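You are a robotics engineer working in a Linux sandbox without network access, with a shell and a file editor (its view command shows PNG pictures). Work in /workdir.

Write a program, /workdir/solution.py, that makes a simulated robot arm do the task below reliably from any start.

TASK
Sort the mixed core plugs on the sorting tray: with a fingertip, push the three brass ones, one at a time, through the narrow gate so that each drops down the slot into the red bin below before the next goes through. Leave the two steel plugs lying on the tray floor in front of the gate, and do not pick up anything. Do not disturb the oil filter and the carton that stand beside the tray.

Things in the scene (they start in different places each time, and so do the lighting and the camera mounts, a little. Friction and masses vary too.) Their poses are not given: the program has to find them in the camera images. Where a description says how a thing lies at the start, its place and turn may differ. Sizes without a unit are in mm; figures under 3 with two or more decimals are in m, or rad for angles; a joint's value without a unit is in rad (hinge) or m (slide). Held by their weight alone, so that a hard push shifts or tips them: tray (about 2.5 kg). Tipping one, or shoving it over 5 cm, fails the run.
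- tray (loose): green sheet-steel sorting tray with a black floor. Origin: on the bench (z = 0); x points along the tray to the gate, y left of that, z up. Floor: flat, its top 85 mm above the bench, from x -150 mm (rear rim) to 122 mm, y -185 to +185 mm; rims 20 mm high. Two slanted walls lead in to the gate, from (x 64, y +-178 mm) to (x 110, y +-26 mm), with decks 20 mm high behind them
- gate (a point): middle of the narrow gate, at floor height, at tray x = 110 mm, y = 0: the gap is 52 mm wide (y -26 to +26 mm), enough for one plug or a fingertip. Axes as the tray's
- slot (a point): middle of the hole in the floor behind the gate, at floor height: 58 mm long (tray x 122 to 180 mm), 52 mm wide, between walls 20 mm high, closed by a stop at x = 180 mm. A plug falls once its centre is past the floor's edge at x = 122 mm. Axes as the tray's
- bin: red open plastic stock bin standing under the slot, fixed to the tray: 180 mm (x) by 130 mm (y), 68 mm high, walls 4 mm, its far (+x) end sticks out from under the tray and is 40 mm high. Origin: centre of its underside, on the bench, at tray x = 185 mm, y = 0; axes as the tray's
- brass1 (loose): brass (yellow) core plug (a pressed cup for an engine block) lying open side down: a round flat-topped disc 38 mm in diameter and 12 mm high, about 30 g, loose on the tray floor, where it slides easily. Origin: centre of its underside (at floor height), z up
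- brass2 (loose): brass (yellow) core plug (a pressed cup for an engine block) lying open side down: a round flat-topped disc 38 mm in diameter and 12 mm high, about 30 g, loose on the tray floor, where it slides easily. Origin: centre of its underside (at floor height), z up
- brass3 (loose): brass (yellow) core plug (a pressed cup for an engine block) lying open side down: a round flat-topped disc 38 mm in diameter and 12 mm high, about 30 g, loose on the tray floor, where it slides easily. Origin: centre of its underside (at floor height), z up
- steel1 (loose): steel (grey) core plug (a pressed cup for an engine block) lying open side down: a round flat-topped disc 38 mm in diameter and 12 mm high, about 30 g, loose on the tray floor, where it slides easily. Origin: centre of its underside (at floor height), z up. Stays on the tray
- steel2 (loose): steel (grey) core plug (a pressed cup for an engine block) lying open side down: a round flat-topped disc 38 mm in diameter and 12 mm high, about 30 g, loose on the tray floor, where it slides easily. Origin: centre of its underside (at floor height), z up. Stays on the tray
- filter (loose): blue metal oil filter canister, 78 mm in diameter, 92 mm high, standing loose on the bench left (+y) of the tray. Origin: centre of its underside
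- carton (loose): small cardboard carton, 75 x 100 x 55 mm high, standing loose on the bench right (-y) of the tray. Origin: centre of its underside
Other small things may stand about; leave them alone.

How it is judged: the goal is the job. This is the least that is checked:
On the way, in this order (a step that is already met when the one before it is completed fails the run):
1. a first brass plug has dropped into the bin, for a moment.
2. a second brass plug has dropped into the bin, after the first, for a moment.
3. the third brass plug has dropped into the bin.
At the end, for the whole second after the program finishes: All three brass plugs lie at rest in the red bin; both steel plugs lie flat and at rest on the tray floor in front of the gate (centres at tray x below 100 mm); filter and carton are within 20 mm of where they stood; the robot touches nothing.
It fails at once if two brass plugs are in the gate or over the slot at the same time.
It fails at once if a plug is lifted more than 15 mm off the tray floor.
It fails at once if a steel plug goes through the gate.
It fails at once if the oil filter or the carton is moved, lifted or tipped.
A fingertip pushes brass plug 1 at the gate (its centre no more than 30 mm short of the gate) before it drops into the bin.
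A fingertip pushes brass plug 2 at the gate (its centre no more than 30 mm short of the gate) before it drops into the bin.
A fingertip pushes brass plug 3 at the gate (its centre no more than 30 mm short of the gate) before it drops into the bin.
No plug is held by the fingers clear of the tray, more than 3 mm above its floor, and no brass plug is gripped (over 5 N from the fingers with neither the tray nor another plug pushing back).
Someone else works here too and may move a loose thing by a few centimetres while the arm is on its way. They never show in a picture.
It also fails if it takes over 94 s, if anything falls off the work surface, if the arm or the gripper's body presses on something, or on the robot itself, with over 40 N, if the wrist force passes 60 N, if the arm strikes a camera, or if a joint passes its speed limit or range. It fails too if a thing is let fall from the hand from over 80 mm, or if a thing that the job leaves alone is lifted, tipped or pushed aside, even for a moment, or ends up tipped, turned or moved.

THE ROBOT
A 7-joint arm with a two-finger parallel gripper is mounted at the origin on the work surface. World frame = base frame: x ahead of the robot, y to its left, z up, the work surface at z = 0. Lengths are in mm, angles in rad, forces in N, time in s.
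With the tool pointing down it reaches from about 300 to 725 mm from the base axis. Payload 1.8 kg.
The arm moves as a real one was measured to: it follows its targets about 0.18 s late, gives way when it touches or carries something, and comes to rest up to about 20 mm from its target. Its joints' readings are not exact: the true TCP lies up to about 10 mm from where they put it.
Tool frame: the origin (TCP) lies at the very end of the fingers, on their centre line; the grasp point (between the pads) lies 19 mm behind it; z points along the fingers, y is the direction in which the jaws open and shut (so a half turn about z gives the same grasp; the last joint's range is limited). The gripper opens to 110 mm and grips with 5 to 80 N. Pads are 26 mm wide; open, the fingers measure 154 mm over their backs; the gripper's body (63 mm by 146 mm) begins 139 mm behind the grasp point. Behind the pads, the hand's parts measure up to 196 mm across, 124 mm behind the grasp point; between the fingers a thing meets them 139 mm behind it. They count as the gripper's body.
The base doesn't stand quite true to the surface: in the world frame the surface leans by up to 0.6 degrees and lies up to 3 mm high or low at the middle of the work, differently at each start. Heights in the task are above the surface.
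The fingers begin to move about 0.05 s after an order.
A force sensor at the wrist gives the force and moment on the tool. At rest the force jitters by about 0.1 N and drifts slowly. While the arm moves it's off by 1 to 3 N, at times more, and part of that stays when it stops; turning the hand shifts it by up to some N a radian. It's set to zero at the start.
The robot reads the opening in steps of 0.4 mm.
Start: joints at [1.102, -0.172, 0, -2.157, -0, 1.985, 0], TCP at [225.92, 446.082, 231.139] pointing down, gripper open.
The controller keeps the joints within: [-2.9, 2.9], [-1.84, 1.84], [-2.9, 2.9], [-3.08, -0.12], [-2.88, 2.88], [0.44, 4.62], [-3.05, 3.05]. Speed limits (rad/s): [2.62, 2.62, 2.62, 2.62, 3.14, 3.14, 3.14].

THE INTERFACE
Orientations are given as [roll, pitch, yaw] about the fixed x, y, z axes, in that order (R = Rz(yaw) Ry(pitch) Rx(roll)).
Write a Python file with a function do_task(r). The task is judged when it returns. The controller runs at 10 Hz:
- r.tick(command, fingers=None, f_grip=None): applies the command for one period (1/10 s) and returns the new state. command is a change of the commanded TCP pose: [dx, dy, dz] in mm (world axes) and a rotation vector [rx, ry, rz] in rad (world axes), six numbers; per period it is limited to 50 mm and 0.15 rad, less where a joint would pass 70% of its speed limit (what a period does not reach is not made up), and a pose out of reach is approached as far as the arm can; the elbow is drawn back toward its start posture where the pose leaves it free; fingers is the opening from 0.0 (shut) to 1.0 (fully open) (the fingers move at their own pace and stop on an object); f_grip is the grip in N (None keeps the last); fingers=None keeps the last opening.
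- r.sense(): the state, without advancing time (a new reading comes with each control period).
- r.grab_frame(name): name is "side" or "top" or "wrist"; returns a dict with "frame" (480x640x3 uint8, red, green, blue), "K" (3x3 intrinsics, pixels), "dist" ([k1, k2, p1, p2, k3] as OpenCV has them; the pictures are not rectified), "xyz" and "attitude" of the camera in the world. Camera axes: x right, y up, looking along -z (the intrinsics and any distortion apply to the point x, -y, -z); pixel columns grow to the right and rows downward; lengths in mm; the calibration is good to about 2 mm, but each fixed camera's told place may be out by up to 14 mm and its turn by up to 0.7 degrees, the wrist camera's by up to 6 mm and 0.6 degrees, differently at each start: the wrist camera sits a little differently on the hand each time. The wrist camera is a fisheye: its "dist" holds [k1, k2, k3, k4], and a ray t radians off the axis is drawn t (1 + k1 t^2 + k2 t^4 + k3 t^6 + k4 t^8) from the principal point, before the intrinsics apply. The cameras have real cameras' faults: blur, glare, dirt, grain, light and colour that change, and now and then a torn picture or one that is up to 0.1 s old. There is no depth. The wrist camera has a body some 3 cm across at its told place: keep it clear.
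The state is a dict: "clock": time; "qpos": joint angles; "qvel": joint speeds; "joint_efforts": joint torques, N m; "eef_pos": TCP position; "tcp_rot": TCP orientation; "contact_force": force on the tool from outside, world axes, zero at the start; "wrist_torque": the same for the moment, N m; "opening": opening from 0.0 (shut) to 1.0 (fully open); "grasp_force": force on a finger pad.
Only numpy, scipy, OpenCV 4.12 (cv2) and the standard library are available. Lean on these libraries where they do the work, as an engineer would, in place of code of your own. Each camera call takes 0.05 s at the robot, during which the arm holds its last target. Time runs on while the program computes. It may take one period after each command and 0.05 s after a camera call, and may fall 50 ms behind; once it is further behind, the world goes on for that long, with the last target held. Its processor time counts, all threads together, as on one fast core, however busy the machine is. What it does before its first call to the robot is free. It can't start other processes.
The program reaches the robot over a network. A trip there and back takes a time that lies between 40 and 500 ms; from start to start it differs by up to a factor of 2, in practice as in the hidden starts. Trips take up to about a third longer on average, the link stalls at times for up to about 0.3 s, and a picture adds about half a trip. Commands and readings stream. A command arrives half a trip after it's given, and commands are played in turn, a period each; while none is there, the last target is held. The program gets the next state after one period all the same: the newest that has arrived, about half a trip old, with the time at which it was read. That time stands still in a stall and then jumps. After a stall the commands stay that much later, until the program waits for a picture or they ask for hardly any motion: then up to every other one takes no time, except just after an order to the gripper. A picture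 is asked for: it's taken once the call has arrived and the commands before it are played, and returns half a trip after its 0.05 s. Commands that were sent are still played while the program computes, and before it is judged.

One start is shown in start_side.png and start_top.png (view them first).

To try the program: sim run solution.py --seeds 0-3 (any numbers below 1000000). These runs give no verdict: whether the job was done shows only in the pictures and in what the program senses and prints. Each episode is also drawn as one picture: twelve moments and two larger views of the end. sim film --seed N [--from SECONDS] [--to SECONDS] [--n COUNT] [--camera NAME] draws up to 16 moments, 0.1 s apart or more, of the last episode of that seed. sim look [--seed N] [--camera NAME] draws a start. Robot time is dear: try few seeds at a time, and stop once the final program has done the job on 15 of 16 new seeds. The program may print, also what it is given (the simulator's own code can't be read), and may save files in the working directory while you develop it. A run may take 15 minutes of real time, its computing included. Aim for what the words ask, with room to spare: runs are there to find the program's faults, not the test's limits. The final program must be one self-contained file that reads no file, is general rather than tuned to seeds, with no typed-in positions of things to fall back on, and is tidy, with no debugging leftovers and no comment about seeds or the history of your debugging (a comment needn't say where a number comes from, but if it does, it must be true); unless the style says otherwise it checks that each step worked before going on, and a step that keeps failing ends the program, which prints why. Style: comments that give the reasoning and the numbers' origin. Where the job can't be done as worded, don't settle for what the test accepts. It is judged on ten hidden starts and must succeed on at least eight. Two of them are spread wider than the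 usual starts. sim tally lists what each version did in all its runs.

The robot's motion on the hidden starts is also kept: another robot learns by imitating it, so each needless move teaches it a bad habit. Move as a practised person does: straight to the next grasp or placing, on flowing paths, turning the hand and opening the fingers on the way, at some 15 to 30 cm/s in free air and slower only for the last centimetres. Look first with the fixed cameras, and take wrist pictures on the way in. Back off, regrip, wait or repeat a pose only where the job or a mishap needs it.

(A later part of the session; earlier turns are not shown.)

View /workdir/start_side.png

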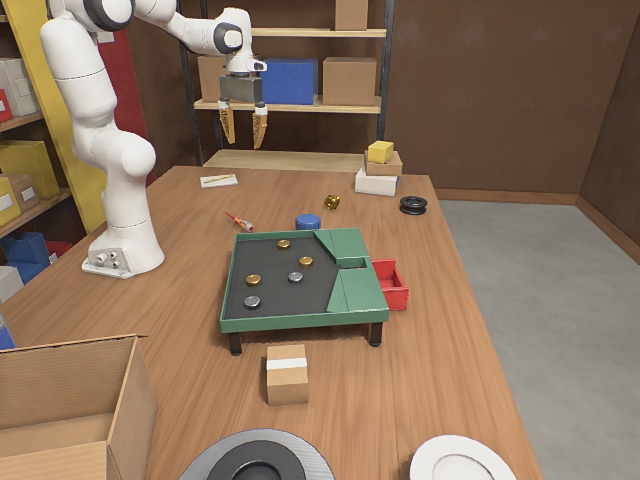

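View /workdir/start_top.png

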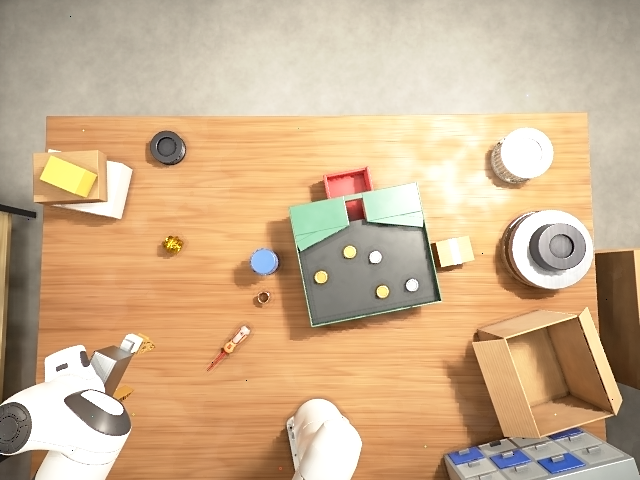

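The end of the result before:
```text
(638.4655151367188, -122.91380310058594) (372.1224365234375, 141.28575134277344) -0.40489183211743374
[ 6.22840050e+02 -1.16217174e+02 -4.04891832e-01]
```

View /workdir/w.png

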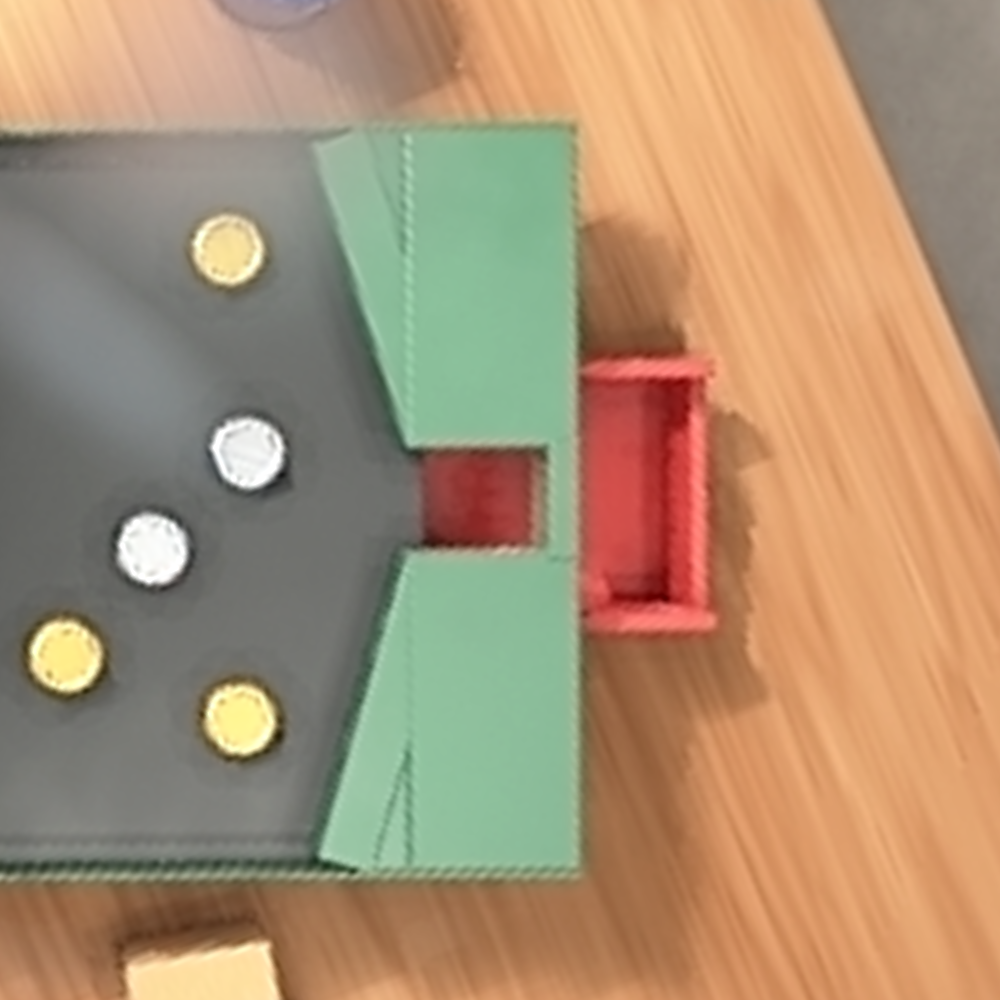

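```bash
cd /workdir; cat lib0.py > p1.py; cat >> p1.py <<'E'
import pickle
def do_task(r):
    log=[];pics=[]
    s=r.sense(); cmd=s['eef_pos'].copy(); yaw=s['tcp_rot'][2]
    T=np.array([525.4,-74.5,-.405]);c,sn=np.cos(T[2]),np.sin(T[2])
    W=lambda x,y,z:np.array([T[0]+c*x-sn*y,T[1]+sn*x+c*y,z])
    def tick(d,dy=0,fi=None):
        nonlocal cmd,yaw
        s=r.tick([*d,0,0,dy],fi);cmd=cmd+d;yaw+=dy;log.append((cmd.copy(),yaw,s));return s
    def go(p,y,n,fi=None,w=0):
        d=p-cmd;dy=y-yaw;u=np.linspace(0,1,n+1);u=np.diff(u*u*(3-2*u))
        for k in u: tick(d*k,dy*k,fi)
        for k in range(w): tick(np.zeros(3),0,fi)
    def pic(*ns):
        for n in ns: pics.append((n,r.grab_frame(n),r.sense(),len(log)))
    go(W(-60,70,200),T[2],25,1.,10);pic('wrist','top','side')
    go(W(-60,70,200),T[2],1,.5,10);pic('wrist')
    go(W(-60,70,150),T[2],6,.15,10);pic('wrist')
    go(W(-60,70,110),T[2],6,.15,10);pic('wrist','side','top')
    f0=r.sense()['contact_force'][2]
    for i in range(60):
        s=tick(np.array([0,0,-1.]))
        if s['contact_force'][2]-f0>8:break
    go(cmd,yaw,1,None,5);pic('wrist','side')
    go(cmd+[0,0,12],yaw,3,0,10);pic('wrist','side')
    go(W(-10,70,cmd[2]),yaw,10,.15,10);pic('wrist')
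    go(W(-60,70,cmd[2]),yaw+1.2,15,.15,10);pic('wrist','side')
    go(W(-60,70,130),yaw,5,.15,0)
    go(W(100,0,130),T[2],15,.15,10);pic('wrist','top','side')
    pickle.dump((log,pics),open('/workdir/d/p1.pk','wb'))
E
sim run p1.py --seeds 0; python3 -c "
import pickle,numpy as np,cv2
np.set_printoptions(precision=1,suppress=True,linewidth=200)
log,pics=pickle.load(open('d/p1.pk','rb'))
for i,(c,y,s) in enumerate(log): print(i,'%.2f'%s['clock'],c,s['eef_pos']-c,np.degrees([(s['tcp_rot'][0])%(2*np.pi)-np.pi,s['tcp_rot'][1],s['tcp_rot'][2]-y]),s['contact_force'],'%.2f'%s['opening'])
w=[p[1]['frame'][...,::-1] for p in pics if p[0]=='wrist'];print(len(w))
cv2.imwrite('m.png',np.vstack([np.hstack(w[i:i+3]) for i in (0,3,6)]))
w=[cv2.resize(p[1]['frame'][100:340,180:500,::-1],None,fx=2,fy=2,interpolation=cv2.INTER_CUBIC) for p in pics if p[0]=='side'];print(len(w))
cv2.imwrite('w.png',np.vstack([np.hstack(w[i:i+3]) for i in (0,3)]))
"
```

View /workdir/m.png

View /workdir/w.png

```text
seed 0: ran (25.42 s)
  peaks (forces smoothed over 0.04 s; joint_speed as a share of its limit): {'wrist_N': 10.61, 'joint_speed': 0.36}
seed 0 drawn, picture: /workdir/pics/film_2_0.png
1 run
0 0.06 [227.2 444.1 229.9] [-1.3  2.   0.1] [-0.   0.1  0.4] [0.1 0.  0.1] 1.00
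1 0.16 [230.9 438.3 229.5] [-4.9  7.9  0.5] [-0.   0.1  1.6] [-0.1  0.1 -0.1] 1.00
2 0.27 [236.8 429.  228.8] [-10.7  17.2   1.2] [0.  0.1 3.4] [-0.3  0.1  0. ] 1.00
3 0.37 [244.6 416.5 228. ] [-17.2  28.4   1.5] [0.  0.2 5.7] [-1.   1.   0.5] 1.00
4 0.47 [254.2 401.2 226.9] [-22.4  39.5   0.9] [0.1 0.4 7.8] [-0.4  0.5  0.1] 1.00
5 0.57 [265.4 383.3 225.7] [-27.2  50.5  -0.1] [0.1 0.7 9.8] [-0.4  1.4 -1.1] 1.00
6 0.66 [278.  363.4 224.3] [-32.4  60.8  -0.4] [ 0.2  0.9 11.6] [-0.7  1.2 -0. ] 1.00
7 0.72 [291.7 341.6 222.8] [-40.5  74.8   0.2] [ 0.3  1.  14.3] [-1.   0.3 -0.2] 1.00
8 0.87 [306.3 318.3 221.1] [-37.5  72.    0.6] [ 0.4  1.3 13.8] [-0.4  0.1 -0.7] 1.00
9 0.97 [321.7 293.8 219.5] [-39.2  75.2   1.8] [ 0.3  1.4 14.7] [-1.1 -0.3 -0.8] 1.00
10 1.06 [337.5 268.6 217.7] [-42.   79.1   3. ] [ 0.3  1.4 15.8] [-0.1  1.1  0. ] 1.00
11 1.17 [353.7 242.8 215.9] [-42.3  77.9   3.7] [ 0.2  1.5 15.9] [ 0.7  0.1 -0.7] 1.00
12 1.27 [370.  216.8 214.1] [-43.7  77.7   4.3] [ 0.1  1.6 16.2] [-0.1  0.4 -0.2] 1.00
13 1.37 [386.2 191.1 212.3] [-44.9  76.7   4.7] [ 0.   1.7 16.3] [ 0.1  1.7 -0.7] 1.00
14 1.47 [402.1 165.8 210.6] [-45.3  75.3   5. ] [-0.   1.6 16.3] [ 0.6 -0.2 -0.3] 1.00
15 1.56 [417.5 141.3 208.9] [-46.4  75.5   5.1] [-0.   1.6 16.5] [-0.3  0.3  0.3] 1.00
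16 1.67 [432.1 118.  207.3] [-44.6  70.5   5.2] [ 0.1  1.4 15.6] [ 1.6 -1.  -0.1] 1.00
17 1.76 [445.8  96.2 205.7] [-45.7  68.9   6.1] [ 0.2  1.2 15.3] [ 0.6 -0.  -0.6] 1.00
18 1.87 [458.4  76.3 204.4] [-44.9  62.3   6.1] [ 0.5  0.9 14.1] [ 1.4 -1.   0.5] 1.00
19 1.97 [469.6  58.5 203.1] [-45.   57.    4.8] [ 0.7  0.8 13.1] [ 1.4 -1.7 -0.4] 1.00
20 2.07 [479.2  43.2 202.1] [-43.6  50.7   3.6] [ 0.7  0.7 11.9] [ 0.8 -1.5 -0.5] 1.00
21 2.17 [487.   30.7 201.2] [-40.1  43.2   3. ] [ 0.6  0.6 10.5] [ 0.2 -1.  -0.5] 1.00
22 2.27 [492.9  21.3 200.5] [-35.   34.2   2.4] [0.3 0.5 8.9] [ 0.7 -0.6  0.5] 1.00
23 2.37 [496.6  15.5 200.1] [-28.9  23.9   1.7] [-0.1  0.4  7.1] [ 0.4 -1.1 -0.4] 1.00
24 2.47 [497.8  13.5 200. ] [-22.2  12.9   0.6] [-0.4  0.3  5.1] [ 1. -1. -0.] 1.00
25 2.56 [497.8  13.5 200. ] [-16.5   4.3  -0.5] [-0.6  0.4  3.5] [ 0.9 -1.2  0.3] 1.00
26 2.67 [497.8  13.5 200. ] [-11.9  -2.3  -1.6] [-0.6  0.4  2.2] [ 0.9 -1.3 -0.2] 1.00
27 2.77 [497.8  13.5 200. ] [-9.6 -5.1 -2.3] [-0.7  0.5  1.6] [ 1.3 -0.8 -0.5] 1.00
28 2.87 [497.8  13.5 200. ] [-8.7 -5.4 -2.5] [-0.7  0.5  1.4] [ 0.6 -1.2 -0.1] 1.00
29 2.97 [497.8  13.5 200. ] [-8.5 -4.4 -2.4] [-0.7  0.5  1.4] [ 0.8 -0.7  0.3] 1.00
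30 3.06 [497.8  13.5 200. ] [-8.5 -3.6 -2.1] [-0.7  0.5  1.4] [ 0.7 -0.8 -0.1] 1.00
31 3.16 [497.8  13.5 200. ] [-8.4 -3.2 -1.8] [-0.7  0.4  1.3] [ 0.7 -0.8 -0.4] 1.00
32 3.26 [497.8  13.5 200. ] [-8.4 -3.3 -1.6] [-0.7  0.4  1.3] [ 0.8 -0.8 -0.1] 1.00
33 3.37 [497.8  13.5 200. ] [-8.3 -3.5 -1.4] [-0.7  0.4  1.2] [ 0.6 -1.2  0. ] 1.00
34 3.47 [497.8  13.5 200. ] [-8.3 -3.6 -1.3] [-0.7  0.4  1.1] [ 0.5 -0.8 -0.2] 1.00
35 4.08 [497.8  13.5 200. ] [-8.4 -3.8 -1.5] [-0.8  0.4  0.9] [ 0.5 -0.9 -0.1] 1.00
36 4.18 [497.8  13.5 200. ] [-8.4 -3.8 -1.5] [-0.8  0.4  0.9] [ 0.6 -1.  -0.2] 0.82
37 4.28 [497.8  13.5 200. ] [-8.4 -3.7 -1.4] [-0.8  0.4  0.9] [ 0.7 -0.9  0. ] 0.56
38 4.38 [497.8  13.5 200. ] [-8.4 -3.6 -1.4] [-0.8  0.4  0.8] [ 0.6 -0.9 -0.1] 0.51
39 4.47 [497.8  13.5 200. ] [-8.4 -3.6 -1.4] [-0.8  0.4  0.8] [ 0.7 -0.6 -0.3] 0.50
40 4.58 [497.8  13.5 200. ] [-8.4 -3.5 -1.3] [-0.8  0.4  0.8] [ 0.8 -0.8 -0.1] 0.50
41 4.68 [497.8  13.5 200. ] [-8.4 -3.5 -1.4] [-0.8  0.4  0.7] [ 0.4 -1.   0.1] 0.50
42 4.78 [497.8  13.5 200. ] [-8.5 -3.5 -1.4] [-0.8  0.4  0.7] [ 0.5 -0.9 -0.3] 0.50
43 4.88 [497.8  13.5 200. ] [-8.5 -3.5 -1.4] [-0.8  0.3  0.6] [ 0.6 -1.  -0.2] 0.50
44 4.98 [497.8  13.5 200. ] [-8.5 -3.5 -1.4] [-0.8  0.3  0.6] [ 0.7 -0.8 -0.3] 0.50
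45 5.08 [497.8  13.5 200. ] [-8.5 -3.5 -1.4] [-0.9  0.3  0.5] [ 0.7 -1.  -0.2] 0.50
46 5.35 [497.8  13.5 196.3] [-8.5 -3.6  2.3] [-0.9  0.3  0.4] [ 0.7 -0.7  0.2] 0.50
47 5.44 [497.8  13.5 187. ] [-8.5 -3.6 11.5] [-0.9  0.3  0.4] [ 0.4 -0.8  0.2] 0.37
48 5.55 [497.8  13.5 175. ] [-8.4 -3.6 22.8] [-0.9  0.4  0.4] [ 0.4 -0.9  0.8] 0.18
49 5.64 [497.8  13.5 163. ] [-6.7 -3.6 32.4] [-0.9  0.3  0.3] [ 0.2 -0.9  0.8] 0.15
50 5.74 [497.8  13.5 153.7] [-4.2 -3.4 34.7] [-0.8  0.2  0.3] [ 1.2 -1.2  1.6] 0.15
51 5.84 [497.8  13.5 150. ] [-2.8 -3.3 26.9] [-0.9  0.2  0.2] [ 1.3 -1.4  0. ] 0.15
52 5.95 [497.8  13.5 150. ] [-2.8 -3.3 13.1] [-1.   0.3  0.1] [ 1.6 -0.9 -0.1] 0.15
53 6.04 [497.8  13.5 150. ] [-3.5 -3.4  4. ] [-1.2  0.5  0.1] [ 1.1 -1.  -0.7] 0.15
54 6.15 [497.8  13.5 150. ] [-4.  -3.6 -1.3] [-1.3  0.7  0.1] [ 0.7 -0.9 -0.7] 0.15
55 6.25 [497.8  13.5 150. ] [-3.9 -3.6 -1.8] [-1.3  0.7  0. ] [ 0.6 -0.9  0.5] 0.15
56 6.35 [497.8  13.5 150. ] [-3.6 -3.7 -1.8] [-1.3  0.7  0. ] [ 0.8 -0.8 -0. ] 0.15
57 6.44 [497.8  13.5 150. ] [-3.6 -3.7 -1.7] [-1.3  0.7 -0. ] [ 0.6 -0.7 -0.1] 0.15
58 6.55 [497.8  13.5 150. ] [-3.6 -3.7 -1.7] [-1.3  0.7 -0. ] [ 0.8 -0.9  0. ] 0.15
59 6.65 [497.8  13.5 150. ] [-3.6 -3.7 -1.7] [-1.3  0.7 -0. ] [ 0.7 -0.9 -0.2] 0.15
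60 6.75 [497.8  13.5 150. ] [-3.6 -3.6 -1.7] [-1.3  0.7 -0.1] [ 0.9 -0.7  0.2] 0.15
61 6.85 [497.8  13.5 150. ] [-3.5 -3.6 -1.7] [-1.3  0.7 -0.1] [ 0.9 -0.9  0.2] 0.15
62 7.12 [497.8  13.5 147. ] [-3.5 -3.6  1.3] [-1.3  0.7 -0.1] [ 0.6 -1.  -0.1] 0.15
63 7.22 [497.8  13.5 139.6] [-3.5 -3.6  8.8] [-1.3  0.7 -0.1] [ 0.6 -0.8 -0. ] 0.15
64 7.32 [497.8  13.5 130. ] [-3.2 -3.6 18.4] [-1.2  0.6 -0.1] [ 0.8 -0.8  0.3] 0.15
65 7.42 [497.8  13.5 120.4] [-2.5 -3.4 26. ] [-1.1  0.4 -0.1] [ 0.4 -0.7  0.7] 0.15
66 7.51 [497.8  13.5 113. ] [-2.3 -3.3 28.8] [-1.   0.3 -0.2] [ 0.5 -0.6  0.6] 0.15
67 7.62 [497.8  13.5 110. ] [-2.7 -3.1 21.4] [-1.   0.2 -0.2] [ 0.3 -0.8 -0.4] 0.15
68 7.72 [497.8  13.5 110. ] [-3.2 -3.1 12.2] [-1.1  0.3 -0.2] [ 0.7 -0.5 -0.5] 0.15
69 7.81 [497.8  13.5 110. ] [-3.9 -3.2  4.6] [-1.2  0.5 -0.2] [ 1.  -0.6 -0.9] 0.15
70 7.92 [497.8  13.5 110. ] [-4.1 -3.3 -0.2] [-1.3  0.6 -0.2] [ 0.8 -0.2 -0.3] 0.15
71 8.02 [497.8  13.5 110. ] [-4.1 -3.4 -1.1] [-1.3  0.7 -0.3] [ 0.6 -1.1 -0.1] 0.15
72 8.12 [497.8  13.5 110. ] [-3.9 -3.4 -1.1] [-1.3  0.6 -0.3] [ 0.7 -0.9  0.1] 0.15
73 8.22 [497.8  13.5 110. ] [-3.9 -3.4 -1.1] [-1.3  0.6 -0.3] [ 0.7 -1.   0.1] 0.15
74 8.32 [497.8  13.5 110. ] [-3.8 -3.4 -1. ] [-1.3  0.6 -0.3] [ 0.7 -1.2  0.1] 0.15
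75 8.41 [497.8  13.5 110. ] [-3.8 -3.4 -1. ] [-1.3  0.6 -0.3] [ 0.6 -1.   0.1] 0.15
76 8.53 [497.8  13.5 110. ] [-3.8 -3.4 -1. ] [-1.3  0.6 -0.3] [ 0.6 -0.9  0. ] 0.15
77 8.62 [497.8  13.5 110. ] [-3.8 -3.4 -1. ] [-1.3  0.6 -0.3] [ 0.8 -1.   0. ] 0.15
78 9.21 [497.8  13.5 109. ] [-3.8 -3.4 -0. ] [-1.3  0.6 -0.3] [ 0.6 -1.   0. ] 0.15
79 9.31 [497.8  13.5 108. ] [-3.8 -3.4  1. ] [-1.3  0.6 -0.3] [ 0.7 -1.1  0.1] 0.15
80 9.42 [497.8  13.5 107. ] [-3.7 -3.4  2. ] [-1.3  0.6 -0.3] [ 0.7 -0.9  0. ] 0.15
81 9.45 [497.8  13.5 106. ] [-3.7 -3.4  3. ] [-1.3  0.6 -0.3] [ 0.7 -0.9  0. ] 0.15
82 9.62 [497.8  13.5 105. ] [-3.3 -3.3  4.1] [-1.2  0.6 -0.3] [ 0.8 -1.   0.2] 0.15
83 9.71 [497.8  13.5 104. ] [-3.2 -3.3  4.9] [-1.2  0.5 -0.3] [ 0.7 -0.9 -0. ] 0.15
84 9.82 [497.8  13.5 103. ] [-3.2 -3.3  5.3] [-1.2  0.5 -0.3] [ 0.8 -0.9 -0. ] 0.15
85 9.91 [497.8  13.5 102. ] [-3.3 -3.3  5.4] [-1.2  0.5 -0.3] [ 0.5 -0.9  0. ] 0.15
86 10.02 [497.8  13.5 101. ] [-3.4 -3.3  5.2] [-1.2  0.5 -0.3] [ 0.4 -0.9 -0. ] 0.15
87 10.12 [497.8  13.5 100. ] [-3.4 -3.3  5.1] [-1.2  0.5 -0.3] [ 1. -1.  0.] 0.15
88 10.21 [497.8  13.5  99. ] [-3.4 -3.3  5.1] [-1.2  0.5 -0.3] [ 0.6 -0.7 -0.1] 0.15
89 10.32 [497.8  13.5  98. ] [-3.3 -3.3  5. ] [-1.2  0.5 -0.3] [ 0.7 -1.2  0.1] 0.15
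90 10.42 [497.8  13.5  97. ] [-3.3 -3.3  5. ] [-1.2  0.5 -0.3] [ 0.6 -0.8  0.3] 0.15
91 10.51 [497.8  13.5  96. ] [-3.3 -3.2  5.1] [-1.2  0.5 -0.3] [ 0.7 -0.9  0.2] 0.15
92 10.62 [497.8  13.5  95. ] [-3.3 -3.2  5. ] [-1.2  0.5 -0.3] [ 0.8 -1.   0.2] 0.15
93 10.72 [497.8  13.5  94. ] [-3.3 -3.2  5. ] [-1.2  0.5 -0.3] [ 0.8 -1.   0.5] 0.15
94 10.82 [497.8  13.5  93. ] [-3.3 -3.2  5. ] [-1.2  0.5 -0.3] [ 0.6 -1.1  0. ] 0.15
95 10.91 [497.8  13.5  92. ] [-3.3 -3.2  5.1] [-1.2  0.5 -0.3] [ 1.  -1.   0.1] 0.15
96 11.01 [497.8  13.5  91. ] [-3.3 -3.2  5.1] [-1.2  0.5 -0.3] [ 0.7 -0.9  0. ] 0.15
97 11.12 [497.8  13.5  90. ] [-3.3 -3.2  5. ] [-1.2  0.5 -0.3] [ 0.4 -1.1 -0.1] 0.15
98 11.22 [497.8  13.5  89. ] [-3.2 -3.2  5. ] [-1.2  0.5 -0.3] [ 0.3 -0.7 -0.5] 0.15
99 11.31 [497.8  13.5  88. ] [-3.2 -3.2  5.1] [-1.2  0.5 -0.3] [ 0.5 -1.1 -0.1] 0.15
100 11.42 [497.8  13.5  87. ] [-3.2 -3.2  5. ] [-1.2  0.5 -0.3] [ 0.6 -1.3 -0.2] 0.15
101 11.51 [497.8  13.5  86. ] [-3.2 -3.2  5.1] [-1.2  0.5 -0.3] [ 0.7 -0.9 -0.3] 0.15
102 11.62 [497.8  13.5  85. ] [-3.2 -3.2  5. ] [-1.2  0.5 -0.3] [ 0.5 -1.   0. ] 0.15
103 11.71 [497.8  13.5  84. ] [-3.2 -3.2  5.1] [-1.2  0.5 -0.3] [ 0.4 -0.9  1.2] 0.15
104 11.82 [497.8  13.5  83. ] [-3.1 -3.2  5.9] [-1.2  0.5 -0.3] [ 0.2 -1.1  2. ] 0.15
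105 11.91 [497.8  13.5  82. ] [-3.1 -3.2  6.9] [-1.2  0.5 -0.3] [ 0.  -1.   2.4] 0.15
106 12.02 [497.8  13.5  81. ] [-3.1 -3.2  7.8] [-1.2  0.5 -0.3] [-0.1 -0.9  2.8] 0.15
107 12.12 [497.8  13.5  80. ] [-3.1 -3.2  8.7] [-1.2  0.5 -0.3] [-0.2 -0.9  3.6] 0.15
108 12.21 [497.8  13.5  79. ] [-3.1 -3.2  9.6] [-1.2  0.5 -0.3] [-0.8 -1.   4.5] 0.15
109 12.31 [497.8  13.5  78. ] [-3.1 -3.2 10.6] [-1.2  0.5 -0.3] [-0.9 -0.9  5.1] 0.15
110 12.41 [497.8  13.5  77. ] [-3.  -3.2 11.5] [-1.2  0.4 -0.3] [-1.3 -0.9  5.7] 0.15
111 12.51 [497.8  13.5  76. ] [-3.  -3.2 12.4] [-1.2  0.4 -0.3] [-1.3 -0.7  6.4] 0.15
112 12.62 [497.8  13.5  75. ] [-3.  -3.2 13.4] [-1.1  0.4 -0.3] [-1.5 -0.9  7.4] 0.15
113 12.72 [497.8  13.5  74. ] [-3.  -3.2 14.3] [-1.1  0.4 -0.3] [-1.9 -0.8  7.9] 0.15
114 12.82 [497.8  13.5  73. ] [-3.  -3.2 15.2] [-1.1  0.4 -0.3] [-2.  -1.   8.7] 0.15
115 12.92 [497.8  13.5  73. ] [-3.  -3.2 15.2] [-1.1  0.4 -0.3] [-2.3 -1.   9.5] 0.15
116 13.01 [497.8  13.5  73. ] [-3.  -3.2 15.1] [-1.1  0.4 -0.3] [-2.3 -1.1 10.3] 0.15
117 13.11 [497.8  13.5  73. ] [-3.  -3.2 15.1] [-1.1  0.4 -0.3] [-2.4 -0.9 10.1] 0.15
118 13.21 [497.8  13.5  73. ] [-3.  -3.2 15.1] [-1.1  0.4 -0.3] [-2.4 -1.  10.2] 0.15
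119 13.31 [497.8  13.5  73. ] [-3.  -3.2 15.1] [-1.1  0.4 -0.3] [-2.4 -0.9 10.2] 0.15
120 13.42 [497.8  13.5  73. ] [-3.  -3.2 15.1] [-1.1  0.4 -0.3] [-2.5 -1.  10.2] 0.15
121 13.84 [497.8  13.5  76.1] [-3.  -3.2 12. ] [-1.1  0.4 -0.3] [-2.4 -1.  10.1] 0.15
122 13.94 [497.8  13.5  81.9] [-1.1 -2.1  6.6] [-0.9  0.2 -0.4] [-0.3 -0.1  5.9] 0.04
123 14.04 [497.8  13.5  85. ] [-0.2 -1.2  3.4] [-0.8  0.  -0.3] [-0.1 -0.   6.9] 0.01
124 14.13 [497.8  13.5  85. ] [-0.2 -1.2  3.4] [-0.8  0.  -0.3] [ 0.1 -0.1  6.6] 0.00
125 14.23 [497.8  13.5  85. ] [-0.1 -1.2  3.5] [-0.8  0.  -0.3] [-0.2 -0.4  5.7] 0.00
126 14.34 [497.8  13.5  85. ] [-0.1 -1.3  3.5] [-0.8  0.  -0.3] [-0.3 -0.2  5.6] 0.00
127 14.43 [497.8  13.5  85. ] [-0.1 -1.3  3.5] [-0.8  0.  -0.3] [-0.1 -0.5  5.3] 0.00
128 14.54 [497.8  13.5  85. ] [-0.1 -1.3  3.5] [-0.8  0.  -0.3] [-0.2 -0.3  5.5] 0.00
129 14.63 [497.8  13.5  85. ] [-0.1 -1.3  3.5] [-0.8  0.  -0.3] [-0.2 -0.4  5.5] 0.00
130 14.73 [497.8  13.5  85. ] [-0.1 -1.3  3.5] [-0.8  0.  -0.3] [-0.1 -0.2  5.6] 0.00
131 14.84 [497.8  13.5  85. ] [-0.1 -1.3  3.5] [-0.8  0.  -0.3] [-0.2 -0.4  5.5] 0.00
132 14.94 [497.8  13.5  85. ] [-0.1 -1.3  3.5] [-0.8  0.  -0.3] [-0.3 -0.4  5.5] 0.00
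133 15.03 [497.8  13.5  85. ] [-0.1 -1.3  3.5] [-0.8  0.  -0.3] [-0.1 -0.3  5.6] 0.00
134 15.48 [499.1  12.9  85. ] [-1.4 -0.7  3.5] [-0.8  0.  -0.3] [-0.4 -0.1  5.6] 0.00
135 15.58 [502.6  11.4  85. ] [-4.9  0.5  3.5] [-0.8  0.  -0.3] [ 0.1 -1.6  5.5] 0.11
136 15.68 [507.8   9.2  85. ] [-10.    1.5   3.5] [-0.8  0.  -0.5] [-1.  -0.3  6. ] 0.14
137 15.78 [514.    6.5  85. ] [-16.2   3.9   3.6] [-0.8  0.  -0.5] [-1.5  0.1  5.7] 0.15
138 15.88 [520.8   3.6  85. ] [-22.5   6.4   3.9] [-0.8 -0.  -0.5] [-1.   0.2  3. ] 0.15
139 15.98 [527.6   0.7  85. ] [-26.8   7.7   4.1] [-0.7 -0.1 -0.4] [-0.6 -0.   1.6] 0.15
140 16.08 [533.9  -2.   85. ] [-27.9   7.7   4.1] [-0.7 -0.2 -0.4] [-0.6 -0.4  2.5] 0.15
141 16.18 [539.   -4.2  85. ] [-26.1   6.9   4.2] [-0.6 -0.4 -0.4] [-1.2 -0.5  3.2] 0.15
142 16.28 [542.5  -5.7  85. ] [-21.9   5.7   4.2] [-0.5 -0.6 -0.4] [-1.6 -0.5  3.6] 0.15
143 16.38 [543.8  -6.2  85. ] [-16.7   4.1   4.3] [-0.4 -0.8 -0.4] [-2.2 -0.8  4.3] 0.15
144 16.40 [543.8  -6.2  85. ] [-15.    3.6   4.4] [-0.4 -0.9 -0.4] [-2.5 -0.6  4.8] 0.15
145 16.57 [543.8  -6.2  85. ] [-7.6  1.3  4.5] [-0.4 -0.9 -0.4] [-2.3 -0.1  5.1] 0.15
146 16.68 [543.8  -6.2  85. ] [-6.   0.8  4.5] [-0.4 -0.9 -0.4] [-2.7  0.1  5.3] 0.15
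147 16.77 [543.8  -6.2  85. ] [-5.7  0.7  4.5] [-0.4 -0.8 -0.4] [-2.5 -0.1  5.2] 0.15
148 16.88 [543.8  -6.2  85. ] [-5.6  0.7  4.5] [-0.4 -0.8 -0.5] [-2.4 -0.1  5.2] 0.15
149 16.98 [543.8  -6.2  85. ] [-5.6  0.7  4.5] [-0.4 -0.8 -0.5] [-2.3  0.1  5.4] 0.15
150 17.08 [543.8  -6.2  85. ] [-5.6  0.7  4.5] [-0.4 -0.8 -0.5] [-2.4 -0.   5.2] 0.15
151 17.18 [543.8  -6.2  85. ] [-5.6  0.7  4.5] [-0.4 -0.8 -0.5] [-2.5 -0.   5.2] 0.15
152 17.28 [543.8  -6.2  85. ] [-5.6  0.7  4.5] [-0.4 -0.8 -0.5] [-2.5  0.2  5.2] 0.15
153 17.38 [543.8  -6.2  85. ] [-5.6  0.7  4.5] [-0.4 -0.8 -0.5] [-2.3  0.   5.2] 0.15
154 17.72 [543.2  -6.   85. ] [-5.   0.4  4.5] [-0.4 -0.8 -1.3] [-2.7  0.5  5. ] 0.15
155 17.82 [541.6  -5.3  85. ] [-3.4 -0.3  4.5] [-0.4 -0.8 -3.7] [-2.6  0.   5.2] 0.15
156 17.92 [539.   -4.2  85. ] [-0.8 -1.4  4.5] [-0.4 -0.8 -7. ] [-1.8  0.3  5. ] 0.15
157 18.02 [535.7  -2.8  85. ] [ 2.4 -2.9  4.5] [ -0.4  -0.8 -10.2] [-1.  -0.1  4.3] 0.15
158 18.11 [531.9  -1.1  85. ] [ 6.3 -4.6  4.5] [ -0.5  -0.8 -13.4] [ 0.5 -0.7  4. ] 0.15
159 18.20 [527.6   0.7  85. ] [10.6 -6.4  4.5] [ -0.5  -0.8 -16.2] [ 0.6 -1.8  3.5] 0.15
160 18.31 [523.1   2.6  85. ] [15.1 -8.1  4.5] [ -0.6  -0.7 -17.6] [ 0.9 -1.9  4.4] 0.15
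161 18.38 [518.5   4.6  85. ] [19.6 -9.7  4.4] [ -0.6  -0.7 -20.7] [ 1.2 -1.6  5.4] 0.15
162 18.50 [514.    6.5  85. ] [ 23.4 -10.7   4.4] [ -0.6  -0.5 -19.7] [ 1.6 -2.7  4.8] 0.15
163 18.61 [509.7   8.4  85. ] [ 25.6 -11.2   4.4] [ -0.7  -0.4 -19.2] [ 2.3 -1.4  4.1] 0.15
164 18.72 [505.9  10.   85. ] [ 26.2 -10.7   4.3] [ -0.7  -0.2 -18.9] [ 3.  -1.8  4.5] 0.15
165 18.81 [502.6  11.4  85. ] [ 25.8 -10.    4.2] [ -0.6  -0.  -18.1] [ 3.2 -0.3  4.6] 0.15
166 18.92 [500.1  12.5  85. ] [23.3 -8.7  4.1] [ -0.5   0.2 -15.3] [ 3.  -0.9  4.1] 0.15
167 19.02 [498.4  13.2  85. ] [20.1 -7.5  4.1] [ -0.4   0.3 -12.3] [ 2.3 -1.5  3.4] 0.15
168 19.12 [497.8  13.5  85. ] [16.4 -6.4  4. ] [-0.3  0.5 -8.4] [ 1.6 -1.   4.3] 0.15
169 19.20 [497.8  13.5  85. ] [13.6 -5.6  4. ] [-0.3  0.5 -5.3] [ 1.7 -0.9  4.1] 0.15
170 19.31 [497.8  13.5  85. ] [11.  -5.   3.9] [-0.3  0.6 -2.6] [ 1.5 -0.7  3.4] 0.15
171 19.42 [497.8  13.5  85. ] [ 9.6 -4.7  3.9] [-0.2  0.6 -1.4] [ 2.  -0.5  3.5] 0.15
172 19.52 [497.8  13.5  85. ] [ 9.2 -4.7  3.9] [-0.2  0.6 -1. ] [ 2.2 -0.5  3.7] 0.15
173 19.62 [497.8  13.5  85. ] [ 9.2 -4.7  3.9] [-0.3  0.6 -0.9] [ 2.3 -0.4  3.7] 0.15
174 19.72 [497.8  13.5  85. ] [ 9.2 -4.7  3.9] [-0.3  0.6 -0.8] [ 2.1 -0.5  3.9] 0.15
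175 19.82 [497.8  13.5  85. ] [ 9.2 -4.7  3.9] [-0.3  0.6 -0.8] [ 2.1 -0.6  3.9] 0.15
176 19.92 [497.8  13.5  85. ] [ 9.2 -4.7  3.9] [-0.3  0.6 -0.8] [ 2.2 -0.5  3.7] 0.15
177 20.01 [497.8  13.5  85. ] [ 9.2 -4.7  3.9] [-0.3  0.6 -0.8] [ 2.  -0.5  3.6] 0.15
178 20.11 [497.8  13.5  85. ] [ 9.2 -4.7  3.9] [-0.3  0.6 -0.8] [ 2.3 -0.6  3.7] 0.15
179 20.60 [497.8  13.5  89.7] [ 9.2 -4.7 -0.8] [-0.3  0.6 -0.8] [ 2.3 -0.6  3.8] 0.15
180 20.70 [497.8  13.5 100.8] [  9.3  -4.7 -11.9] [-0.3  0.6 -0.8] [ 2.2 -0.5  3.1] 0.15
181 20.79 [497.8  13.5 114.2] [  9.3  -4.7 -24.9] [-0.3  0.5 -0.8] [ 1.1 -0.3  1.1] 0.15
182 20.90 [497.8  13.5 125.3] [  9.4  -4.5 -34.6] [-0.4  0.5 -0.7] [ 0.4 -0.1 -1. ] 0.15
183 20.99 [497.8  13.5 130. ] [  8.6  -4.4 -35.1] [-0.4  0.4 -0.7] [ 0.4 -0.4 -0.8] 0.15
184 21.10 [499.4  11.9 130. ] [  4.7  -2.8 -25.8] [-0.4  0.5  0.2] [ 0.7  0.1 -0.2] 0.15
185 21.19 [503.6   7.3 130. ] [ -0.7   1.7 -16.2] [-0.6  0.4  2.6] [ 0.5 -0.   0.9] 0.15
186 21.30 [510.3   0.2 130. ] [-7.3  8.8 -7.7] [-0.8  0.1  6.4] [-0.2  0.9  0.6] 0.15
187 21.40 [518.8  -8.9 130. ] [-14.7  17.3  -4.5] [-0.9 -0.2 10.6] [0.3 1.2 0.2] 0.15
188 21.50 [528.8 -19.5 130. ] [-22.5  24.1  -3.1] [-0.9 -0.4 14. ] [-0.2  0.7 -0.4] 0.15
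189 21.59 [539.9 -31.4 130. ] [-29.8  29.6  -1.7] [-1.  -0.5 16.9] [-0.5  0.9 -0.2] 0.15
190 21.69 [551.6 -43.9 130. ] [-34.6  32.7  -0.4] [-1.  -0.7 18.7] [-0.7  0.6  0.5] 0.15
191 21.79 [563.5 -56.6 130. ] [-37.2  34.1   0.5] [-1.  -0.9 19.8] [-0.   1.   0.6] 0.15
192 21.90 [575.3 -69.1 130. ] [-37.3  32.9   0.8] [-1.  -1.  19.7] [-0.   0.1  0.7] 0.15
193 22.00 [586.3 -80.9 130. ] [-36.8  31.6   0.6] [-0.9 -1.1 19.4] [0.1 0.3 0.9] 0.15
194 22.10 [596.4 -91.6 130. ] [-35.1  29.3   0.2] [-0.8 -1.1 18.5] [ 0.7 -1.1  1.1] 0.15
195 22.15 [ 604.9 -100.7  130. ] [-37.8  32.1  -0. ] [-0.7 -1.2 20.1] [ 0.7 -0.3 -0.7] 0.15
196 22.15 [ 611.5 -107.7  130. ] [-44.4  39.1  -0. ] [-0.7 -1.2 23.9] [ 0.7 -0.3 -0.7] 0.15
197 22.40 [ 615.8 -112.3  130. ] [-22.3  15.7  -1.3] [-0.5 -1.2 11.8] [ 0.8 -0.9  0.1] 0.15
198 22.50 [ 617.3 -113.9  130. ] [-16.8  10.6  -2.5] [-0.5 -1.2 10. ] [ 0.8 -1.2  0.3] 0.15
199 22.60 [ 617.3 -113.9  130. ] [-12.2   7.1  -3.5] [-0.5 -1.1  7.2] [-0.2 -0.5  0.2] 0.15
200 22.70 [ 617.3 -113.9  130. ] [-7.7  3.6 -3.4] [-0.4 -1.   4.5] [ 0.7 -0.5  0.4] 0.15
201 22.78 [ 617.3 -113.9  130. ] [-4.5  0.8 -3.1] [-0.4 -1.1  3. ] [ 0.8 -1.1 -0.3] 0.15
202 22.90 [ 617.3 -113.9  130. ] [-1.6 -2.  -3.2] [-0.4 -1.1  1.9] [ 0.9 -0.7  0.2] 0.15
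203 22.99 [ 617.3 -113.9  130. ] [-0.8 -3.  -3.4] [-0.5 -1.1  1.6] [ 0.5 -0.7 -0.1] 0.15
204 23.09 [ 617.3 -113.9  130. ] [-0.5 -3.3 -3.5] [-0.5 -1.1  1.4] [ 0.7 -0.9  0. ] 0.15
205 23.20 [ 617.3 -113.9  130. ] [-0.6 -3.4 -3.5] [-0.5 -1.   1.3] [ 0.5 -0.8  0.1] 0.15
206 23.30 [ 617.3 -113.9  130. ] [-0.6 -3.5 -3.4] [-0.5 -1.   1.3] [ 0.7 -0.8  0.2] 0.15
207 23.40 [ 617.3 -113.9  130. ] [-0.6 -3.6 -3.4] [-0.4 -1.   1.3] [ 0.7 -0.8  0.2] 0.15
208 23.50 [ 617.3 -113.9  130. ] [-0.5 -3.5 -3.4] [-0.4 -1.   1.2] [ 0.7 -0.7  0. ] 0.15
9
6
```

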